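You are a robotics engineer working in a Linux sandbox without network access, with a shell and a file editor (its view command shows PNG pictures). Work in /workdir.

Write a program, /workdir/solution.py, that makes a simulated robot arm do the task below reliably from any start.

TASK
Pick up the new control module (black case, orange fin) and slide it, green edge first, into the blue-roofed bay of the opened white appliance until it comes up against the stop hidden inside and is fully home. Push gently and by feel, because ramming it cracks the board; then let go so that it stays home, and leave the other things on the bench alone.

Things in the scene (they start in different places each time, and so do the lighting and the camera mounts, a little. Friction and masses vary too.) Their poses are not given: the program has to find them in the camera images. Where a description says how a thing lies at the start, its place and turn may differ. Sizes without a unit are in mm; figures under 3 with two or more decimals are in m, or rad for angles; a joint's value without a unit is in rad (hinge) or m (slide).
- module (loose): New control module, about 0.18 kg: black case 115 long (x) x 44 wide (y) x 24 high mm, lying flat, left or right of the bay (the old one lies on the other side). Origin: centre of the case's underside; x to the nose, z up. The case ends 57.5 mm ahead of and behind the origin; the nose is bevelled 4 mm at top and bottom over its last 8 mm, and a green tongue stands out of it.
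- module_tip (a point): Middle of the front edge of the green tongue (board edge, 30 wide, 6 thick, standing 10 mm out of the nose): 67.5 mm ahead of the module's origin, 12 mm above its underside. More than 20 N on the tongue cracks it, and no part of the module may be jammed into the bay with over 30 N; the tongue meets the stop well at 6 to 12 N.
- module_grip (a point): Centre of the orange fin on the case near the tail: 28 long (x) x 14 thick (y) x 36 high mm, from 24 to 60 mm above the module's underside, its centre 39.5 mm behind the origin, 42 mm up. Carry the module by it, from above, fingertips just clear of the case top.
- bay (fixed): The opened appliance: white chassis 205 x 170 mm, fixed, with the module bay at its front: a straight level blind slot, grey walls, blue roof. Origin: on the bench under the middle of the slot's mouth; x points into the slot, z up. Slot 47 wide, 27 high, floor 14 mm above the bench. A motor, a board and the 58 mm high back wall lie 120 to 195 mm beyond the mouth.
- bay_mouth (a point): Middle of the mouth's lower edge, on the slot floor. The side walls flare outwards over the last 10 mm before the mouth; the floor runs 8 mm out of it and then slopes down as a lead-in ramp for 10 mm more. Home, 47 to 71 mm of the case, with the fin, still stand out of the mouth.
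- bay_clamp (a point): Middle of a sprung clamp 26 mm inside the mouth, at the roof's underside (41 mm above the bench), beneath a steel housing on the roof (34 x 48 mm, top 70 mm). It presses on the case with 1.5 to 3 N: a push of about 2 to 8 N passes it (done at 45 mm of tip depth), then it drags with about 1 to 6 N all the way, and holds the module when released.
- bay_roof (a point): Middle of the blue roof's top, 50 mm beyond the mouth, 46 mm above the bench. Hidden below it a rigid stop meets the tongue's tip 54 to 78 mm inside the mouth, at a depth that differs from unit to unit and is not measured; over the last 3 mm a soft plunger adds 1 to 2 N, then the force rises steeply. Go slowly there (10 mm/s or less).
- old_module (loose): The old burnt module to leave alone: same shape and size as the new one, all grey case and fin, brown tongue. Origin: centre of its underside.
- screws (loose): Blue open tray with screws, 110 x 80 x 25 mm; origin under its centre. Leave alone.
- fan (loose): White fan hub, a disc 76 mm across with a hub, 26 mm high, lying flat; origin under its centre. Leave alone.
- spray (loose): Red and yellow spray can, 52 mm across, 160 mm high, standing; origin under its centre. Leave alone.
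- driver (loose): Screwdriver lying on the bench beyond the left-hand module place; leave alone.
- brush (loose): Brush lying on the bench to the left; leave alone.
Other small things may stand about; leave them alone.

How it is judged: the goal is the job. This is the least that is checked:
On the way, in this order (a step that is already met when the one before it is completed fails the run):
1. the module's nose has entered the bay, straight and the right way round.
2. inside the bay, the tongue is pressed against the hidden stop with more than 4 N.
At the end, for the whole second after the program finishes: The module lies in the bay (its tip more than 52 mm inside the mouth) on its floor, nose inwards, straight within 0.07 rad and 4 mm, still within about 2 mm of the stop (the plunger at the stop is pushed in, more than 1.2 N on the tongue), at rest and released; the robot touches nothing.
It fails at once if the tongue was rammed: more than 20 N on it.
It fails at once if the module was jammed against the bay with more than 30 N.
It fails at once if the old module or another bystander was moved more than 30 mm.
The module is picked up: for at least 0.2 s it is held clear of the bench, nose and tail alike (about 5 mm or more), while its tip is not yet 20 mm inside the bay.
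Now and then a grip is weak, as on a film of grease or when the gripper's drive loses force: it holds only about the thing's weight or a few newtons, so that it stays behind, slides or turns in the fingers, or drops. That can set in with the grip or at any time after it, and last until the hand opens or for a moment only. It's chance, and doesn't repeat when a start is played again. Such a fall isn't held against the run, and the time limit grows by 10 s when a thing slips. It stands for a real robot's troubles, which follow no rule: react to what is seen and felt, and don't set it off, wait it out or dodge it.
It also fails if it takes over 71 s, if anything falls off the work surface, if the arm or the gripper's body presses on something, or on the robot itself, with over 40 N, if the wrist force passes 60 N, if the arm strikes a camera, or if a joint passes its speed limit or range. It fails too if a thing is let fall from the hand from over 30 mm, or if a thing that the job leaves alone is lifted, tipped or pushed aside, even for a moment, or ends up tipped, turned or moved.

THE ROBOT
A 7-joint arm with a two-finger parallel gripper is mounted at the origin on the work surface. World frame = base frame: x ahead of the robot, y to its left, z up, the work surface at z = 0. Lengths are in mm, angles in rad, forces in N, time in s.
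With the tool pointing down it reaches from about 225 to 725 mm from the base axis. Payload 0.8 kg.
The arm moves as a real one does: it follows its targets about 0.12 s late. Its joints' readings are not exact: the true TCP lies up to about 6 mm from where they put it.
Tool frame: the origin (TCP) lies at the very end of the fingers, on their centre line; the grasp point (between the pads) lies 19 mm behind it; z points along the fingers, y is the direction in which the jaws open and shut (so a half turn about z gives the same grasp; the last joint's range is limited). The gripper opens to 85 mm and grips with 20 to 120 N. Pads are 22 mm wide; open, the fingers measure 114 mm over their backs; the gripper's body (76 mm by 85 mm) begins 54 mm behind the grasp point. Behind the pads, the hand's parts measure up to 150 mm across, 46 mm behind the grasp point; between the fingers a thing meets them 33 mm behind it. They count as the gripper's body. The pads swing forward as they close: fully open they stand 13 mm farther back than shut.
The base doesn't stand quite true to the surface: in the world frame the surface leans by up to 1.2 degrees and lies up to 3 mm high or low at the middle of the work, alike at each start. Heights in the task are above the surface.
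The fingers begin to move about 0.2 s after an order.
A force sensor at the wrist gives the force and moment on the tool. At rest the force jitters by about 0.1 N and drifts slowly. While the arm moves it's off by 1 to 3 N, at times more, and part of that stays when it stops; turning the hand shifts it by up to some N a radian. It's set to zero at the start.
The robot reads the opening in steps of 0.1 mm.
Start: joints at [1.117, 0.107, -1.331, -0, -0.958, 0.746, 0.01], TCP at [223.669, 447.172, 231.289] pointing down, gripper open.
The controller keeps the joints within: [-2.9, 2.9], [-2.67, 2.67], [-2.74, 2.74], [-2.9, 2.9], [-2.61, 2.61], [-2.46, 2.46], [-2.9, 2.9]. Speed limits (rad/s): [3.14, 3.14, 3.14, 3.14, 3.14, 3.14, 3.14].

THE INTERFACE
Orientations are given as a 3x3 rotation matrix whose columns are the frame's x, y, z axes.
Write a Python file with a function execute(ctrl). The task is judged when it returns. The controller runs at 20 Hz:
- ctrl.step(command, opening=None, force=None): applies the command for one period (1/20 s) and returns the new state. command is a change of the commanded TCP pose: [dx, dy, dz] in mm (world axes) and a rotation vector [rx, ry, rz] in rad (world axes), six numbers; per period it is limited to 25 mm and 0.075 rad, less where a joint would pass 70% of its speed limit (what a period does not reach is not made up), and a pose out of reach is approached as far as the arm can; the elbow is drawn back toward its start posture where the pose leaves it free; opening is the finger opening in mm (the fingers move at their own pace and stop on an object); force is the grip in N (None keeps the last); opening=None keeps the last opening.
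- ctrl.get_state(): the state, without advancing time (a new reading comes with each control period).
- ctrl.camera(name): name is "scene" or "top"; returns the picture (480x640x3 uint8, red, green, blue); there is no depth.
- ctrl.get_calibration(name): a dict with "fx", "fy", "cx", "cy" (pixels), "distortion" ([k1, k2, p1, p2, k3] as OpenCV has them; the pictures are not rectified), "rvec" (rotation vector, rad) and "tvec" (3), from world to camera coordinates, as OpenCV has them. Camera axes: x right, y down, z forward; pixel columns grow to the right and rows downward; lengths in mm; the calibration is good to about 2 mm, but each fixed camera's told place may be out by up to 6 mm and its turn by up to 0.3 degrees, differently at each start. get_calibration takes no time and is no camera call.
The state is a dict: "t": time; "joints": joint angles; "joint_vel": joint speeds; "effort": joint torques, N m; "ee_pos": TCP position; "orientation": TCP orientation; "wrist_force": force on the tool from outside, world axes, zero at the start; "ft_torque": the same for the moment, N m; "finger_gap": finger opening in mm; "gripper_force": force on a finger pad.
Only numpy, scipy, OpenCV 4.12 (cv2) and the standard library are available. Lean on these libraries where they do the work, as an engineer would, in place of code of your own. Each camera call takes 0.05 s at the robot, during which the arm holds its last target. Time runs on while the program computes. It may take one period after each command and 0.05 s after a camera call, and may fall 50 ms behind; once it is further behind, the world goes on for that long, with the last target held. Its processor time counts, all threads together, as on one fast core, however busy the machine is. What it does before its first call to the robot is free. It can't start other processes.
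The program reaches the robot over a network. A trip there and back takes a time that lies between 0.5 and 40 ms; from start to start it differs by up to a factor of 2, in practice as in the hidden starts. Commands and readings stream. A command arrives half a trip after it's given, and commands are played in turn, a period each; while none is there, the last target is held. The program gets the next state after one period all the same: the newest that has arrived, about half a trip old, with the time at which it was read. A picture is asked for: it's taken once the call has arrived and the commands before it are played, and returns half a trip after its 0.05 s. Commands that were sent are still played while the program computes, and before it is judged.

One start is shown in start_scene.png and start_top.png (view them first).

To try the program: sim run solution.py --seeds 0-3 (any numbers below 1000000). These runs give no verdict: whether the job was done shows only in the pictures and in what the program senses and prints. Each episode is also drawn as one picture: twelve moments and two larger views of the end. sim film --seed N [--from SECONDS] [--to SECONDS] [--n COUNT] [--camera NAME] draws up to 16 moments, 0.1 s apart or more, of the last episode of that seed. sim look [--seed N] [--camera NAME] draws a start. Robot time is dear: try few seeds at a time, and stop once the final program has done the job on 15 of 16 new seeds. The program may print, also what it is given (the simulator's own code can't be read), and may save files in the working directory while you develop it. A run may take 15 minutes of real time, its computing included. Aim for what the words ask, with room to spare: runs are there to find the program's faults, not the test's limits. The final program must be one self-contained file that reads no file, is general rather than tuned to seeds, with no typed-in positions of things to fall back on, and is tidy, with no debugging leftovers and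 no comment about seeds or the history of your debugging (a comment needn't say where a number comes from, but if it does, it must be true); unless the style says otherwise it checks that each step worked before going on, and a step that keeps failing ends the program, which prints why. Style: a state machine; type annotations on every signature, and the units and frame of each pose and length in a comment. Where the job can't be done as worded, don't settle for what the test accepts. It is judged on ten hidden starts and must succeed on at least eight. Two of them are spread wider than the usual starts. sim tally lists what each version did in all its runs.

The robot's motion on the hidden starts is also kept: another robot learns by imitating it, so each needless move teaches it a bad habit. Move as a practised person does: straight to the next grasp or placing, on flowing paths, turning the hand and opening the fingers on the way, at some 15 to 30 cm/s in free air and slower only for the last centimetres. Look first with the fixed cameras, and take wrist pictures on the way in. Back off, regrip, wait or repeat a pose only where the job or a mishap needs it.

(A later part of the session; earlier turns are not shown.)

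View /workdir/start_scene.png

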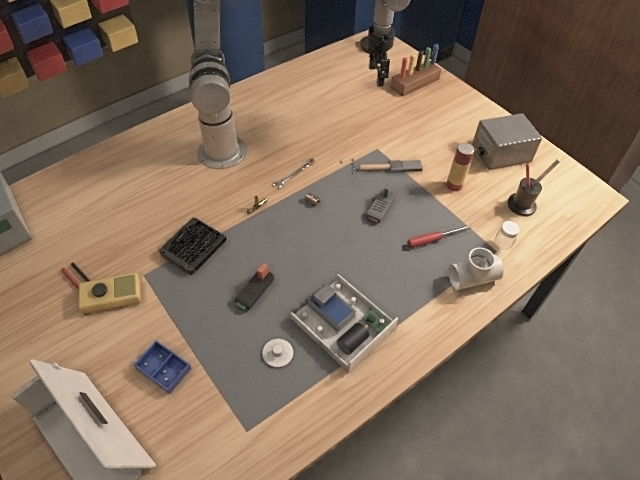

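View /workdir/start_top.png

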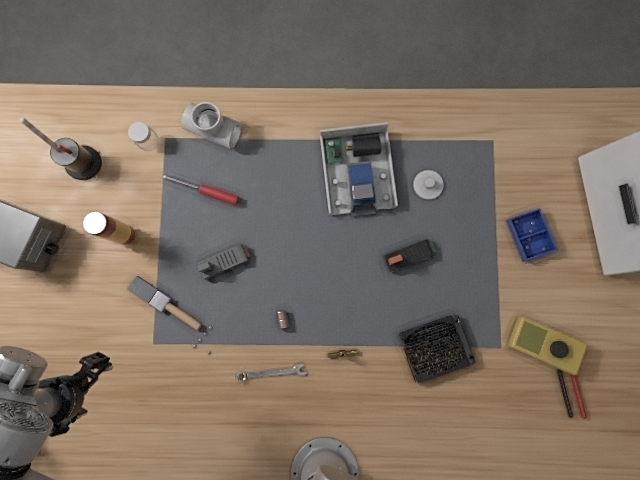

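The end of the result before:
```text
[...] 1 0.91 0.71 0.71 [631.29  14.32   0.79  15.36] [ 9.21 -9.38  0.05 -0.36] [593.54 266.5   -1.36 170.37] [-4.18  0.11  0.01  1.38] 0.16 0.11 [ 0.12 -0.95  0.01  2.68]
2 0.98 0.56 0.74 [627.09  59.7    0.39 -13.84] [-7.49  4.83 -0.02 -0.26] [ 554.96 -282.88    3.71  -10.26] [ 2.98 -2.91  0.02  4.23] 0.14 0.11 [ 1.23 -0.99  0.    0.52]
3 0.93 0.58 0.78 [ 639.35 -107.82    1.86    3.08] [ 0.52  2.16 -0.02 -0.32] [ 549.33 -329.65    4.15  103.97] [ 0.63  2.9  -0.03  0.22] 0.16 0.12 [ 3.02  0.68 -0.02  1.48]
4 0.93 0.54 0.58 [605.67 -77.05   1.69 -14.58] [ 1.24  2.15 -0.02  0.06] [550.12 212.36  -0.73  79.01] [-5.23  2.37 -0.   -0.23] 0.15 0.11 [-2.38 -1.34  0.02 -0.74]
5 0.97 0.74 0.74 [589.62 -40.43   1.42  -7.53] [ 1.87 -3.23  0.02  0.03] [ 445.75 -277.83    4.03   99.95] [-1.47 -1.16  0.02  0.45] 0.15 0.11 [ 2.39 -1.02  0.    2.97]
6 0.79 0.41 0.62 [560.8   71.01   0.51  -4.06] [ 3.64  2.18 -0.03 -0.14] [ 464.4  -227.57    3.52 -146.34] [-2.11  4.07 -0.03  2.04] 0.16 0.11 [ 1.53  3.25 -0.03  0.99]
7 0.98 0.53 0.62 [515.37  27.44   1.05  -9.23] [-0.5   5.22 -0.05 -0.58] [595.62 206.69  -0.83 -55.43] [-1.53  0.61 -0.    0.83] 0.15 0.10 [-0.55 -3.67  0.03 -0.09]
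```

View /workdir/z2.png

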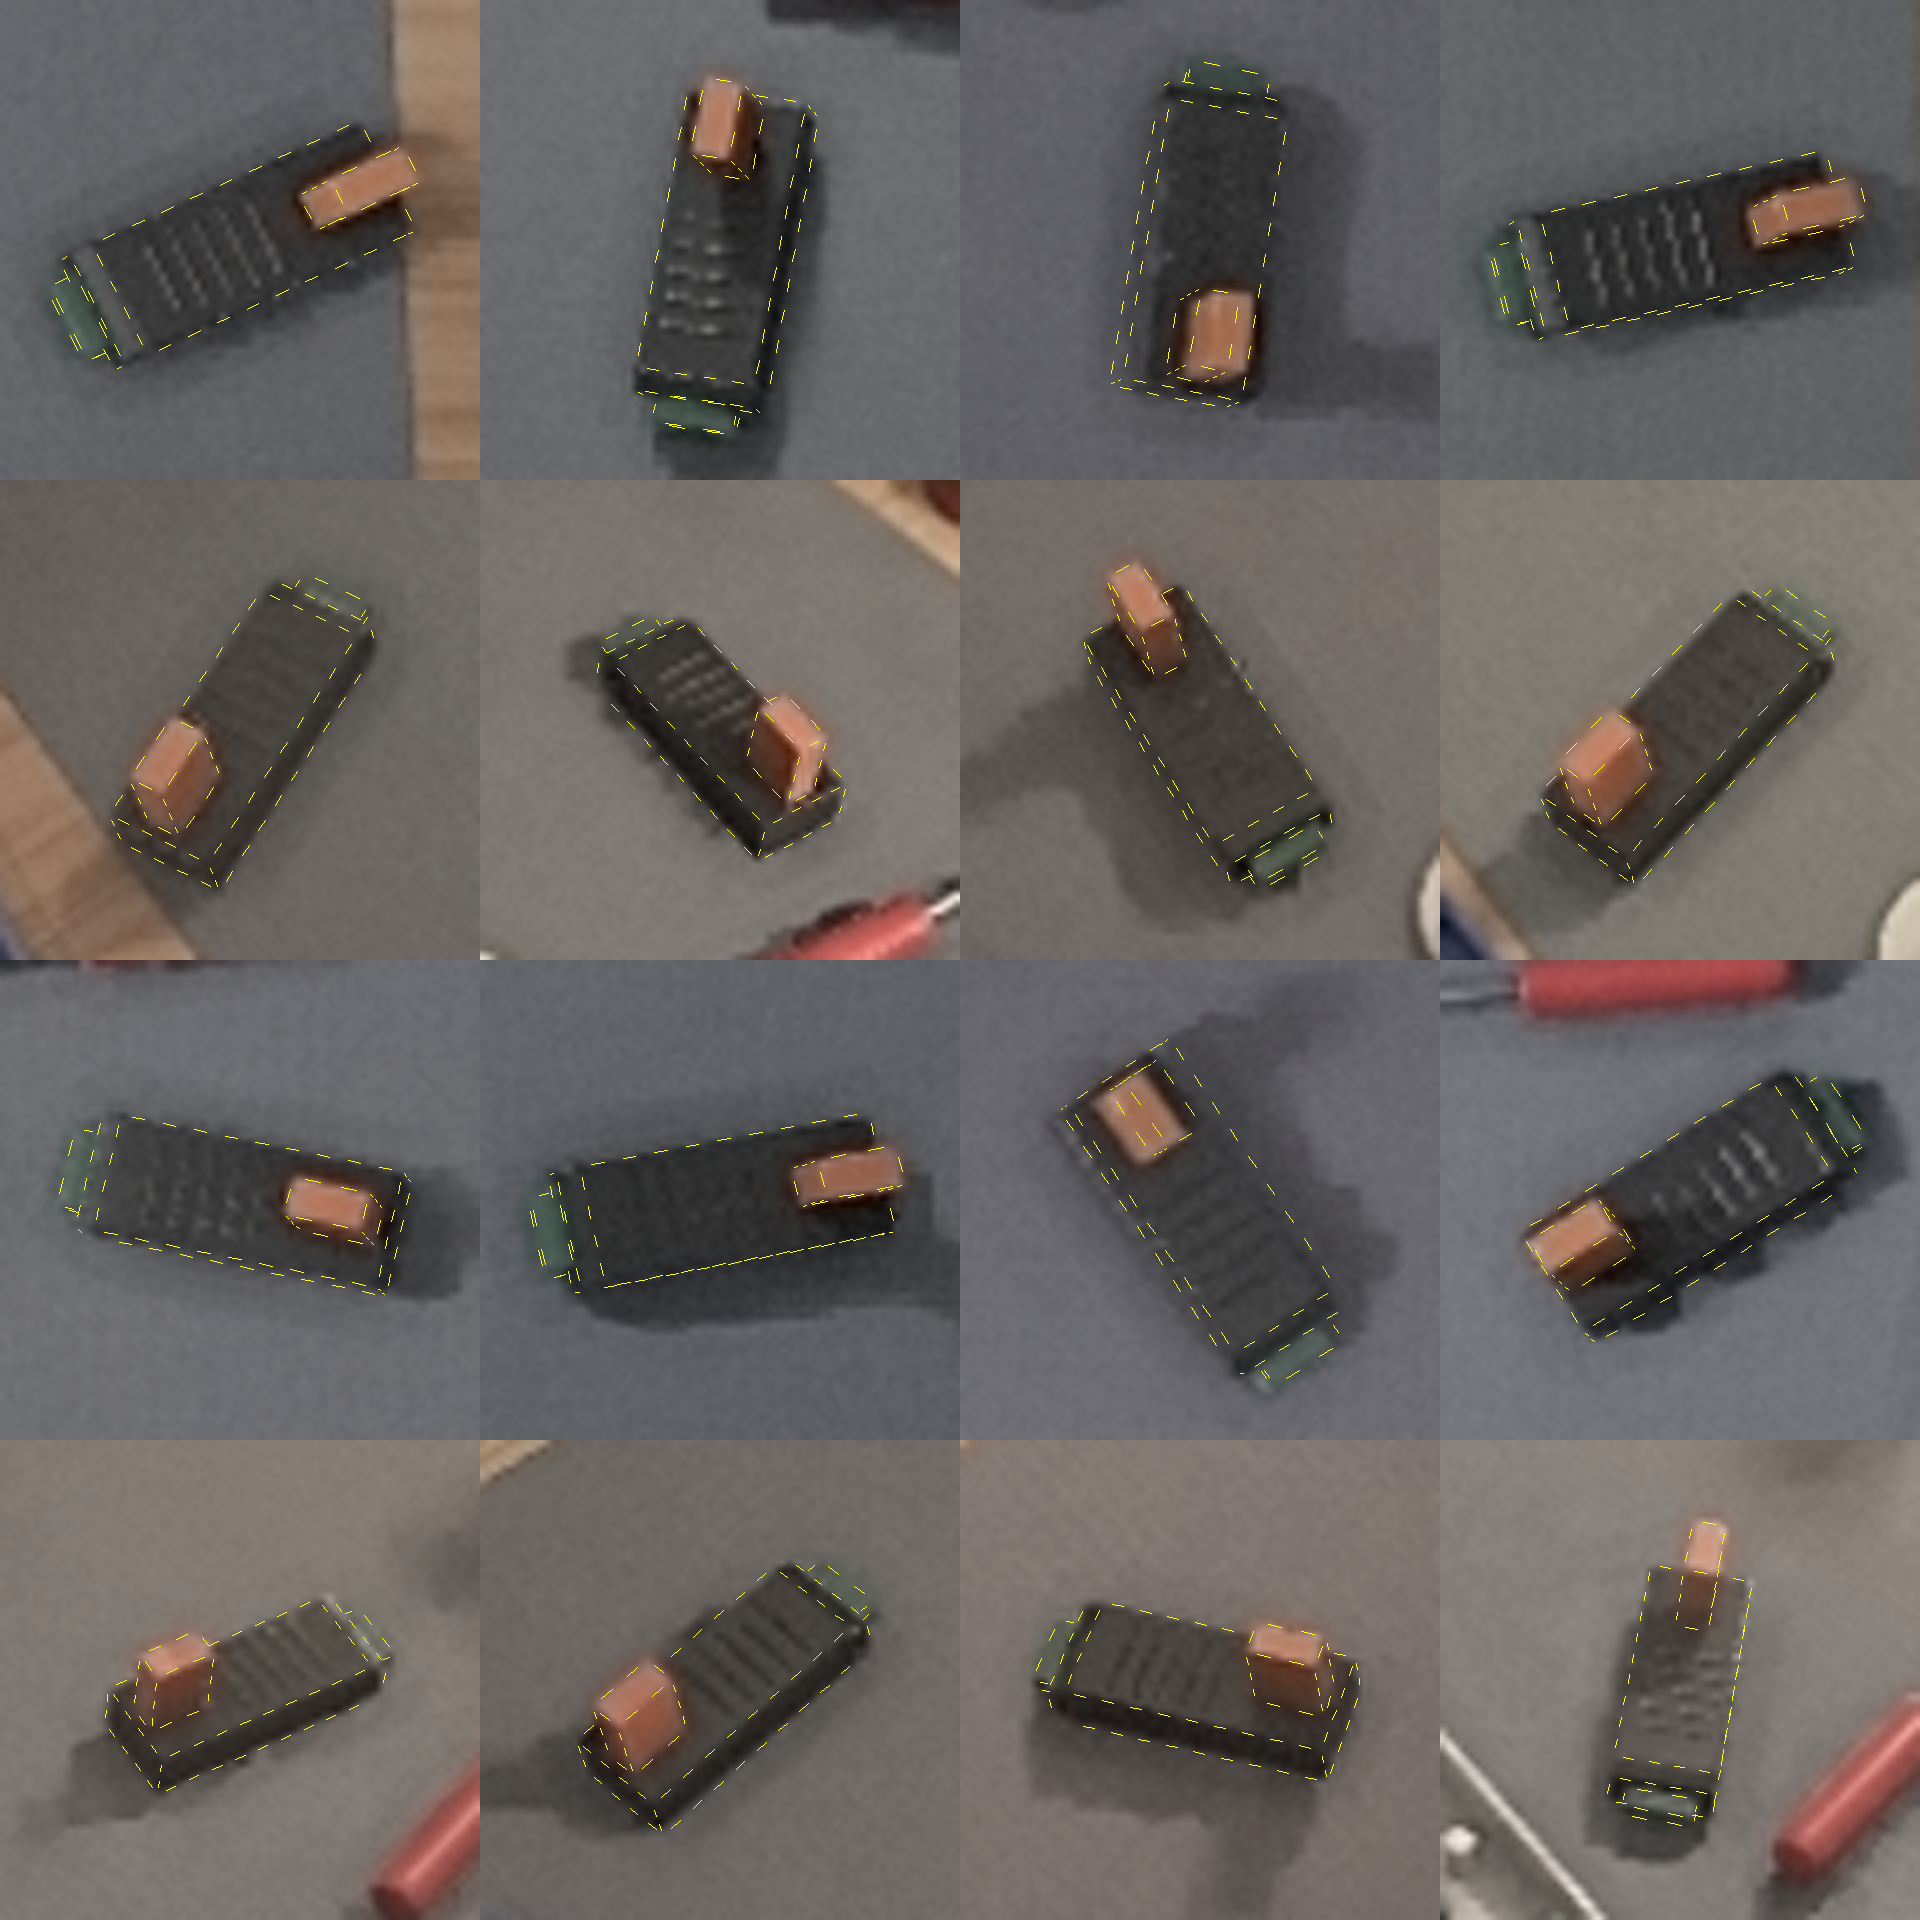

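```bash
cd /workdir; python3 - <<'E'
s=open("vis.py").read()
a=s.index("def plane_frame");b=s.index("def box(");s=s[:a]+s[b:]
s=s.replace("BENCH = plane_frame(*BENCH_SEEN)",'''# The bench frame in the world frame (mm, rad): how the robot's base stands to the surface,
# measured by touching the bench with the fingertips.
BENCH = nudge(np.array([0, 0, 5.0, -0.009, 0.0033, 0]))''')
s=s.replace("# The bench top, world frame: z = a * x + b * y + c (mm).\nBENCH_SEEN = (-0.0033, -0.009, 3.0)\n\n","")
s=s.replace("apply(BENCH, spots)","spots").replace("BENCH @ poses.reshape","poses.reshape")
s=s.replace('''np.linalg.inv(nudge(np.r_[calibration["tvec"], calibration["rvec"]]))''','''np.linalg.inv(nudge(np.r_[calibration["tvec"], calibration["rvec"]]) @ BENCH)  # bench frame''')
s=s.replace("world pose","bench-frame pose").replace("world points (mm)","points (bench frame, mm)").replace("(world, mm)","(bench frame, mm)")
s=s.replace("A Pose is a 4x4 matrix from a thing's own frame to the world (robot base) frame.","The bench frame is the world (robot base) frame, levelled onto the work surface.\nA Pose is a 4x4 matrix from a thing's own frame to the bench frame, unless noted.")
s=s.replace('''    ("dark", 0.1, grid([146], (-50, -5), [40])),
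]''','''    ("dark", 0.1, grid([146], (-50, -5), [40])),
]
CAN_MARKS: Marks = [
    ("yellow", 0.5, grid((-12, 12), (-12, 12), (65, 85))),
    ("red", 0.5, grid((-12, 12), (-12, 12), [0])),
]''')
open("vis.py","w").write(s)
E
cat > tc.py <<'E'
import pickle
from vis import *
A=[]
for i in range(8):
    d=pickle.load(open(f"data/s{i}.pkl","rb"));r=[]
    for n in("top","scene"):
        c=Camera(d[n+"_cal"]);x,y=c.project(np.array([500,460,80.])).astype(int)
        r.append(cv2.resize(d[n][0][y-48:y+48,x-48:x+48,::-1],(240,240),interpolation=cv2.INTER_CUBIC))
    A.append(np.vstack(r))
cv2.imwrite("z1.png",np.hstack(A))
d=pickle.load(open(f"data/s0.pkl","rb"));print(d["scene"][0][140:180:3,429].tolist(),d["top"][0][251,112:146:3].tolist())
d=pickle.load(open(f"data/s1.pkl","rb"));print(d["scene"][0][150:190:3,446].tolist(),d["top"][0][231,112:146:3].tolist())
E
python3 tc.py
```

View /workdir/z1.png

```text
[[120, 100, 94], [85, 53, 47], [92, 60, 54], [88, 57, 48], [106, 81, 61], [118, 98, 68], [117, 97, 66], [115, 95, 64], [115, 95, 64], [118, 97, 67], [123, 99, 73], [87, 57, 44], [75, 47, 35], [147, 121, 103]] [[242, 231, 231], [84, 58, 56], [76, 39, 36], [87, 50, 48], [77, 47, 36], [115, 96, 67], [108, 92, 58], [110, 94, 58], [108, 93, 57], [108, 92, 63], [60, 37, 29], [53, 41, 42]]
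[[87, 47, 40], [99, 48, 44], [94, 44, 40], [101, 51, 41], [203, 165, 127], [178, 147, 91], [191, 159, 99], [199, 165, 102], [204, 170, 105], [210, 176, 111], [220, 179, 127], [129, 72, 49], [120, 66, 47], [172, 130, 100]] [[54, 36, 31], [64, 38, 32], [71, 45, 40], [61, 37, 30], [99, 80, 59], [99, 86, 55], [98, 86, 54], [98, 86, 54], [110, 95, 61], [123, 101, 75], [113, 88, 66], [158, 135, 109]]
```

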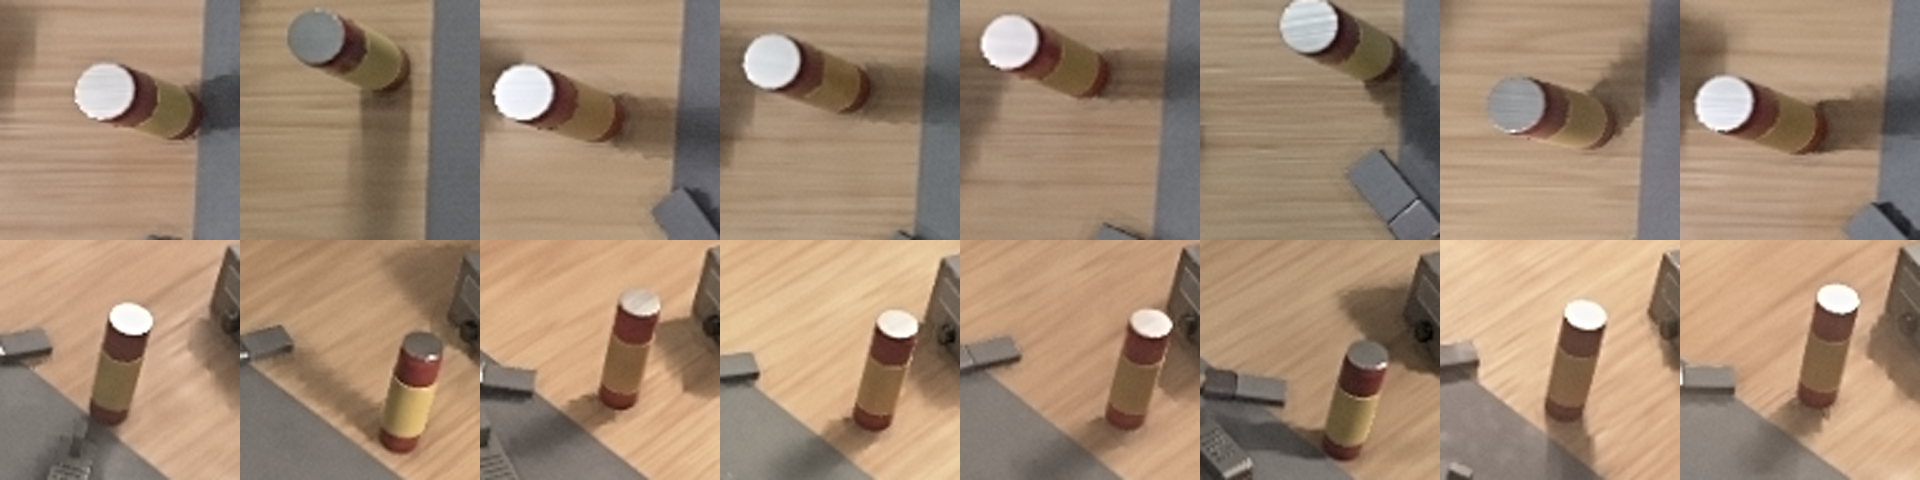

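```bash
cd /workdir; ls; python3 - <<'E'
s=open("vis.py").read()
a=s.index("CAN_MARKS");b=s.index("# ------",a)
s=s[:a]+'''CAN_MARKS: Marks = [  # on the side of the spray can that faces the cameras
    ("red", 0.4, grid([5], [-25], (122, 140))),
    ("yellow", 0.3, grid([5], [-25], (50, 85))),
    ("red", 0.3, grid([5], [-25], [10])),
]


'''+s[b:]
s=s.replace('''        elif colour == "white":''','''        elif colour == "red":
            margins = [(red - 0.28) / 0.15]
        elif colour == "yellow":
            margins = [(-0.25 - blue) / 0.15, (0.35 - red) / 0.1]
        elif colour == "white":''')
s=s.replace("np.arange(-500, 501, 4)","np.arange(-560, 561, 4)")
open("vis.py","w").write(s)
E
cat > ctl.py <<'E'


# ---------------------------------------------------------------- motion

PERIOD = 0.05  # s
START = relative(BENCH, pose((223.669, 447.172, 231.289), 1.107))  # the hand's first target
TRAVEL_SPEED = 280.0  # mm/s
TURN_SPEED = 1.3  # rad/s
WRIST_RANGE = 2.8  # rad the hand may be turned either way from the direction the arm points in
FLIP = np.diag([1.0, -1.0, -1.0])  # tool axes to hand axes


class Arm:
    """The arm and its senses, in the bench frame."""

    def __init__(self, ctrl: Any) -> None:
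        self.ctrl = ctrl
        self.state = ctrl.get_state()
        self.target = START  # commanded hand pose

    @property
    def hand(self) -> Pose:
        """The hand's pose as the joints read it."""
        world = pose(self.state["ee_pos"])
        world[:3, :3] = self.state["orientation"] @ FLIP
        return relative(BENCH, world)

    @property
    def force(self) -> Array:
        """Force on the hand (N, bench axes), sensor offset included."""
        return self.state["wrist_force"] @ BENCH[:3, :3]

    @property
    def gap(self) -> float:
        """Finger opening (mm)."""
        return float(self.state["finger_gap"])

    def step(self, target: Pose, opening: float | None = None) -> None:
        """Command a hand pose, and perhaps a finger opening (mm), for one period."""
        old, new = BENCH @ self.target, BENCH @ target
        turn = Rotation.from_matrix(new[:3, :3] @ old[:3, :3].T).as_rotvec()
        self.state = self.ctrl.step(np.r_[new[:3, 3] - old[:3, 3], turn], opening, GRIP_FORCE)
        self.target = target

    def follow(self, path: Sequence[Pose], opening: float | None = None,
               stop: Callable[[], bool] = lambda: False) -> bool:
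        """Play hand poses, a period each. False if `stop` ended the move early."""
        for target in path:
            self.step(target, opening)
            if stop():
                return False
        return True

    def catch_up(self, within: float) -> None:
        """Let the lagging arm come to `within` mm of its target."""
        for _ in range(8):
            if np.linalg.norm((self.hand - self.target)[:3, 3]) < within:
                break
            self.step(self.target)


def wrist_turn(hand: Pose) -> float:
    """The hand's turn (rad) from the direction the arm points in."""
    return wrap(yaw_of(hand) - np.arctan2(hand[1, 3], hand[0, 3]))


def curve(start: Pose, goal: Pose, pulls: Sequence[Array] = (), turning: Span = (0.0, 1.0)) -> Array:
    """Rows of x, y, z (mm), yaw, pitch and roll (rad) of the hand in the bench frame.

    The way is a Bezier curve drawn towards the `pulls` (bench frame, mm). The hand turns
    during the share `turning` of it, the way round that the wrist allows.
    """
    share = np.linspace(0, 1, 100)
    way = BPoly(np.array([start[:3, 3], *pulls, goal[:3, 3]])[:, None], [0, 1])(share)
    first, last = (np.r_[np.arctan2(end[1, 3], end[0, 3]) + wrist_turn(end),
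                         Rotation.from_matrix(end[:3, :3]).as_euler("ZYX")[1:]] for end in (start, goal))
    return np.hstack([way, first + np.interp(share, turning, (0, 1))[:, None] * (last - first)])


def timed(rows: Array, speed: float = TRAVEL_SPEED, landing: float = 90.0) -> list[Pose]:
    """Hand poses, one a period, along a curve: at `speed`, slowing to `landing` at its end (mm/s)."""
    steps = np.diff(rows, axis=0)
    lengths = np.linalg.norm(steps[:, :3], axis=1)
    speeds = np.interp(lengths.sum() - np.cumsum(lengths), (10, 60), (min(landing, speed), speed))
    times = np.r_[0, np.cumsum(np.maximum(lengths / speeds, np.linalg.norm(steps[:, 3:], axis=1) / TURN_SPEED) + 1e-6)]
    ticks = np.arange(-2 * PERIOD, times[-1] + 4 * PERIOD, PERIOD)
    samples = np.column_stack([np.interp(ticks, times, column) for column in rows.T])
    poses = []
    for row in convolve1d(samples, np.hanning(9) / np.hanning(9).sum(), axis=0, mode="nearest"):
        poses.append(nudge(np.r_[row[:3], Rotation.from_euler("ZYX", row[3:]).as_rotvec()]))
    return poses


# ---------------------------------------------------------------- the job

GRIP_FORCE = 60.0  # N
OPENING = 46.0  # mm
FIN_GAP = (10.0, 17.0)  # mm between fingers that hold the fin
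GRASP = pose((-39.5, 0, 29))  # the hand in the module's frame: fingertips 5 mm above the case
TIP = pose((67.5, 0, 0))  # module frame: under the tongue's edge, level with the underside
UP = np.array([0.0, 0.0, 1.0])
# Outlines for keeping clear of things (hand frame, mm).
HAND_OUTLINE = np.vstack([grid((-12, 12), (-38, 38), [0]), grid((-20, 20), (-68, -35, 35, 68), [55]),
                          grid((-40, 40), (-25, 0, 25), [73])])
LOAD_OUTLINE = np.vstack([HAND_OUTLINE, grid((-18, 15, 45, 75, 107), (-22, 22), [-29])])
# What the shut hand hides from the cameras (hand frame, mm).
HAND = Shape([box((-14, 14), (6, 25), (-3, 50)), box((-14, 14), (-25, -6), (-3, 50)),
              box((-24, 24), (-50, 50), (36, 75)), box((-24, 24), (-70, 70), (60, 120)),
              box((-42, 42), (-46, 46), (70, 300))])

# Places of the TIP frame in the bay's frame, mm.
LOOK_DEPTH, LOOK_HEIGHT = -30.0, 20.0  # where the held module is looked at before it goes in
SLIDE_HEIGHT = 15.0  # 1 mm above the slot's floor
CLAMP_PASSED = 46.0
STOP_DEPTHS = (54.0, 78.0)
SEAT_FORCE = 8.5  # N on the tongue
ATTEMPTS = 4


class State(Enum):
    SURVEY = auto()
    REACH = auto()
    GRIP = auto()
    CARRY = auto()
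    AIM = auto()
    INSERT = auto()
    RELEASE = auto()
    CHECK = auto()
    DONE = auto()


class Failure(Exception):
    """The job can't go on; the message says why."""


class Job:
    """The state machine. Each state is a method that returns the next state."""

    def __init__(self, ctrl: Any) -> None:
        self.ctrl = ctrl
        self.arm = Arm(ctrl)
        self.cameras = {name: Camera(ctrl.get_calibration(name)) for name in ("top", "scene")}
        self.bay = self.module = self.can = pose()  # bench frame
        self.held = np.linalg.inv(GRASP)  # the module in the hand's frame

    def run(self) -> None:
        state = State.SURVEY
        while state is not State.DONE:
            state = getattr(self, state.name.lower())()

    def look(self, *names: str) -> list[Camera]:
        for name in names:
            self.cameras[name].show(self.ctrl.camera(name))
        return [self.cameras[name] for name in names]

    def holds_fin(self) -> bool:
        return FIN_GAP[0] < self.arm.gap < FIN_GAP[1]

    def hand_for(self, tip: Pose) -> Pose:
        """The hand pose that puts the held module's TIP frame at `tip` (bay frame)."""
        return self.bay @ tip @ np.linalg.inv(self.held @ TIP)

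    def clearance(self, rows: Array, outline: Array) -> Array:
        """Gaps (mm) from the outline (hand frame) to the appliance and to the can along a curve."""
        points = np.array([apply(pose(row[:3], row[3]), outline) for row in rows])
        in_bay, from_can = apply(np.linalg.inv(self.bay), points), points - self.can[:3, 3]
        to_bay = (np.abs(in_bay - (92.5, 0, 0)) - (102.5, 85, 70)).max(axis=-1)
        to_can = np.maximum(np.linalg.norm(from_can[..., :2], axis=-1) - 36, from_can[..., 2] - 165)
        return np.column_stack([to_bay.min(axis=1), to_can.min(axis=1)])

    def route(self, goal: Pose, leave: Array, arrive: Array, outline: Array, turn_from: float) -> list[Pose]:
        """The most direct path to a hand pose that keeps the outline clear of tall things.

        leave, arrive: offsets (bench axes, mm) towards which it sets out and from which it comes in.
        """
        start = self.arm.target
        first, last = start[:3, 3] + leave, goal[:3, 3] + arrive
        detours = sorted(grid((0, -60, -130, -220), (0, -80, 80, -160, 160), [0]), key=np.linalg.norm)
        tried = []
        for detour, turning in itertools.product(detours, ((turn_from, 0.88), (turn_from, 0.6), (0.4, 0.92))):
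            rows = curve(start, goal, [first, first, (first + last) / 2 + detour, last, last], turning)
            gaps = self.clearance(rows, outline)
            shortfall = (np.minimum(25, gaps[[0, -1]].min(axis=0) - 3) - gaps).max()
            tried.append((shortfall, rows))
            if shortfall <= 0:
                break
        return timed(min(tried, key=lambda option: option[0])[1])

    def survey(self) -> State:
        """Find the bay in each camera, make the cameras agree on it, and find the module."""
        top, scene = cameras = self.look("top", "scene")
        rough, score = fit_colours([top], BAY_MARKS, search_bench([top], BAY_MARKS, 900), (8, 8, 0, 0, 0, 0.08))
        if score < 0.55:
            raise Failure("the appliance is not to be seen")
        from_top = fit_edges([top], BAY, rough, (4, 4, 0, 0, 0, 0.04))
        rough, _ = fit_colours([scene], BAY_MARKS, from_top, (25, 25, 0, 0, 0, 0))
        from_scene = fit_edges([scene], BAY, rough, (4, 4, 0, 0, 0, 0.04))
        apart = relative(from_top, from_scene)
        self.bay = from_top @ pose(0.4 * apart[:3, 3], 0.4 * yaw_of(apart))
        for camera, seen in ((top, from_top), (scene, from_scene)):
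            camera.pose = self.bay @ relative(seen, camera.pose)
        places = np.tile(np.eye(4), (len(WORK_AREA[::3]), 1, 1))
        places[:, :3, 3] = WORK_AREA[::3]
        self.can, _ = best_match(cameras, CAN_MARKS, places)
        rough, score = fit_colours(cameras, MODULE_MARKS, search_bench(cameras, MODULE_MARKS, 200), (10, 10, 0, 0, 0, 0.2))
        self.module = fit_edges(cameras, MODULE, rough, (4, 4, 0, 0, 0, 0.05))
        return State.REACH

    def reach(self) -> State:
        goal = self.module @ GRASP
        turn = wrist_turn(goal)
        goal = goal @ pose(yaw=np.clip(turn, -WRIST_RANGE, WRIST_RANGE) - turn)
        self.arm.follow(self.route(goal, 0 * UP, 110 * UP, HAND_OUTLINE, 0.1), OPENING)
        return State.GRIP

    def grip(self) -> State:
        arm = self.arm
        gaps = [arm.gap]
        for _ in range(30):
            arm.step(arm.target, 0.0)
            gaps.append(arm.gap)
            if arm.gap < FIN_GAP[1] and np.ptp(gaps[-3:]) < 0.25:
                break
        return State.CARRY

    def carry(self) -> State:
        goal = self.hand_for(pose((LOOK_DEPTH, 0, LOOK_HEIGHT)))
        self.arm.follow(self.route(goal, 55 * UP, 25 * UP - 25 * self.bay[:3, 0], LOAD_OUTLINE, 0.17))
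        self.arm.catch_up(0.5)
        return State.AIM

    def aim(self) -> State:
        cameras = self.look("scene")
        hand = self.arm.target
        rough, score = fit_colours(cameras, MODULE_MARKS[1:], hand @ self.held, (14, 14, 0, 0, 0, 0))
        seen = fit_edges(cameras, MODULE, rough, (4, 4, 0, 0, 0, 0.01), [(HAND, rough @ GRASP)])
        print("aim", score, relative(hand @ self.held, seen)[:3, 3], yaw_of(relative(hand, seen)))
        self.held = pose(relative(hand, seen @ TIP)[:3, 3]) @ np.linalg.inv(TIP)
        return State.INSERT

    def insert(self) -> State:
        arm = self.arm
        tip = relative(self.bay, arm.target @ self.held @ TIP)[:3, 3]
        first = tip.copy()
        F = []
        for k in np.linspace(0, 1, 11)[1:]:
            tip = first + (np.array([-9, 0, SLIDE_HEIGHT]) - first) * [k, *[k * k * (3 - 2 * k)] * 2]
            arm.step(self.hand_for(pose(tip)))
            F.append(arm.force)
        zero = np.mean(F[-4:], axis=0)
        for _ in range(300):
            force = (arm.force - zero) @ self.bay[:3, :3]
            push = -force[0]
            top = np.interp(tip[0], (42, 50), (25, 8))
            if push > 12 or tip[0] > 88:
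                break
            tip[0] += PERIOD * top * np.clip((14 - push) / 8, 0, 1)
            tip[1:] += PERIOD * 1.0 * (force[1:] - np.clip(force[1:], -1, 1))
            arm.step(self.hand_for(pose(tip)))
        arm.follow([arm.target] * 6)
        return State.RELEASE

    def release(self) -> State:
        arm = self.arm
        arm.follow([arm.target] * 20, OPENING, lambda: arm.gap > 22)
        arm.follow(timed(curve(arm.target, pose(70 * UP) @ arm.target), landing=200))
        return State.CHECK

    def check(self) -> State:
        self.look("scene", "top")
        return State.DONE


def execute(ctrl: Any) -> None:
    try:
        Job(ctrl).run()
    except Failure as failure:
        print(f"Stopped: {failure}.")
E
cat > harness.py <<'E'


import pickle as _pk, time as _tm
class _Log:
    def __init__(s,c): s.c=c;s.L=[];s.I=[];s.job=None;s.name=""
    def step(s,cmd,opening=None,force=None):
        if np.linalg.norm(cmd[3:])>0.075 or np.linalg.norm(cmd[:3])>25: print("LIMIT",s.name,cmd)
        opening,force=_fault(s,opening,force)
        st=s.c.step(cmd,opening,force);j=s.job;s.L.append(dict(st,name=s.name,target=j.arm.target,held=j.held,bay=j.bay));return st
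    def camera(s,n):
        im=s.c.camera(n);j=s.job;s.I.append(dict(cam=n,im=im,name=s.name,state=s.c.get_state(),target=j.arm.target,campose=j.cameras[n].pose,bay=j.bay,held=j.held));return im
    def __getattr__(s,k): return getattr(s.c,k)
def _fault(s,o,f): return o,f
def execute(ctrl):
    np.set_printoptions(precision=2,suppress=True,linewidth=200)
    lg=_Log(ctrl);j=lg.job=Job(lg);T=[]
    for st in State:
        n=st.name.lower()
        if hasattr(j,n):
            def w(f=getattr(j,n),n=n):
                lg.name=n;T.append("%s@%.1f"%(n,ctrl.get_state()["t"]));return f()
            setattr(j,n,w)
    try: j.run()
    except Failure as e: print("FAILURE",e)
    finally:
        cal={n:ctrl.get_calibration(n) for n in("top","scene")}
        k="%05d"%(int(abs(cal["top"]["tvec"][0])*1e6)%100000)
        print(k," ".join(T))
        _pk.dump(dict(L=lg.L,I=lg.I,cal=cal,can=j.can),open(f"data/r{k}.pkl","wb"))
E
cat > show.py <<'E'
import sys,pickle
from solution import *
np.set_printoptions(precision=2,suppress=True,linewidth=220,floatmode="fixed")
d=pickle.load(open(f"data/r{sys.argv[1]}.pkl","rb"));names=sys.argv[2].split(",");n=int(sys.argv[3])
lo,hi=(float(sys.argv[4]),float(sys.argv[5])) if len(sys.argv)>4 else (0,99)
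for s in [s for s in d["L"] if (s["name"] in names or names==["all"]) and lo<=s["t"]<=hi][::n]:
    w=pose(s["ee_pos"]);w[:3,:3]=s["orientation"]@FLIP;h=relative(BENCH,w)
    t=relative(s["bay"],h@s["held"]@TIP);c=relative(s["bay"],s["target"]@s["held"]@TIP)
    print(s["name"][:4],"%.2f"%s["t"],"tip %.1f %.1f %.1f"%tuple(t[:3,3]),"cmd %.1f %.1f %.1f"%tuple(c[:3,3]),"yp %.1f %.1f"%(np.degrees(yaw_of(t)),np.degrees(pitch_of(t))),"F %.1f %.1f %.1f"%tuple(s["wrist_force"]@w[:3,:3]),"M %.2f %.3f %.2f"%tuple(s["ft_torque"]@w[:3,:3]),"g %.1f %.0f"%(s["finger_gap"],s["gripper_force"]))
E
sed -i 's/^from scipy.optimize/from scipy.ndimage import convolve1d\nfrom scipy.optimize/' vis.py
cat vis.py ctl.py > solution.py; cat solution.py harness.py > dev.py; sim run dev.py --seeds 0-1
```

```text
data
grab.py
m_scene.png
m_top.png
pics
probe.py
probe2.py
start_scene.png
start_top.png
tc.py
tv.py
v1.py
v2.py
v3.py
vis.py
z1.png
z2.png
seed 0: ran (18.5 s, 0.38 s of it while the program computed)
  peaks (forces smoothed over 0.04 s; joint_speed as a share of its limit): {'wrist_N': 12.35, 'joint_speed': 0.57}
  printed:
    aim 0.6611068747364558 [ 1.41 -6.58  0.  ] 0.00023534329385846274
    17068 survey@0.0 reach@0.5 grip@4.5 carry@5.0 aim@8.2 insert@8.3 release@16.2 check@17.1
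seed 1: ran (16.65 s, 0.38 s of it while the program computed)
  peaks (forces smoothed over 0.04 s; joint_speed as a share of its limit): {'wrist_N': 13.3, 'joint_speed': 0.53}
  printed:
    aim 0.7271889195992396 [2.4  1.31 0.  ] 0.00021780353145879283
    18251 survey@0.0 reach@0.5 grip@3.1 carry@3.7 aim@6.8 insert@6.8 release@14.3 check@15.2
seed 0 drawn, picture: /workdir/pics/film_14_0.png
seed 1 drawn, picture: /workdir/pics/film_14_1.png
2 run
```

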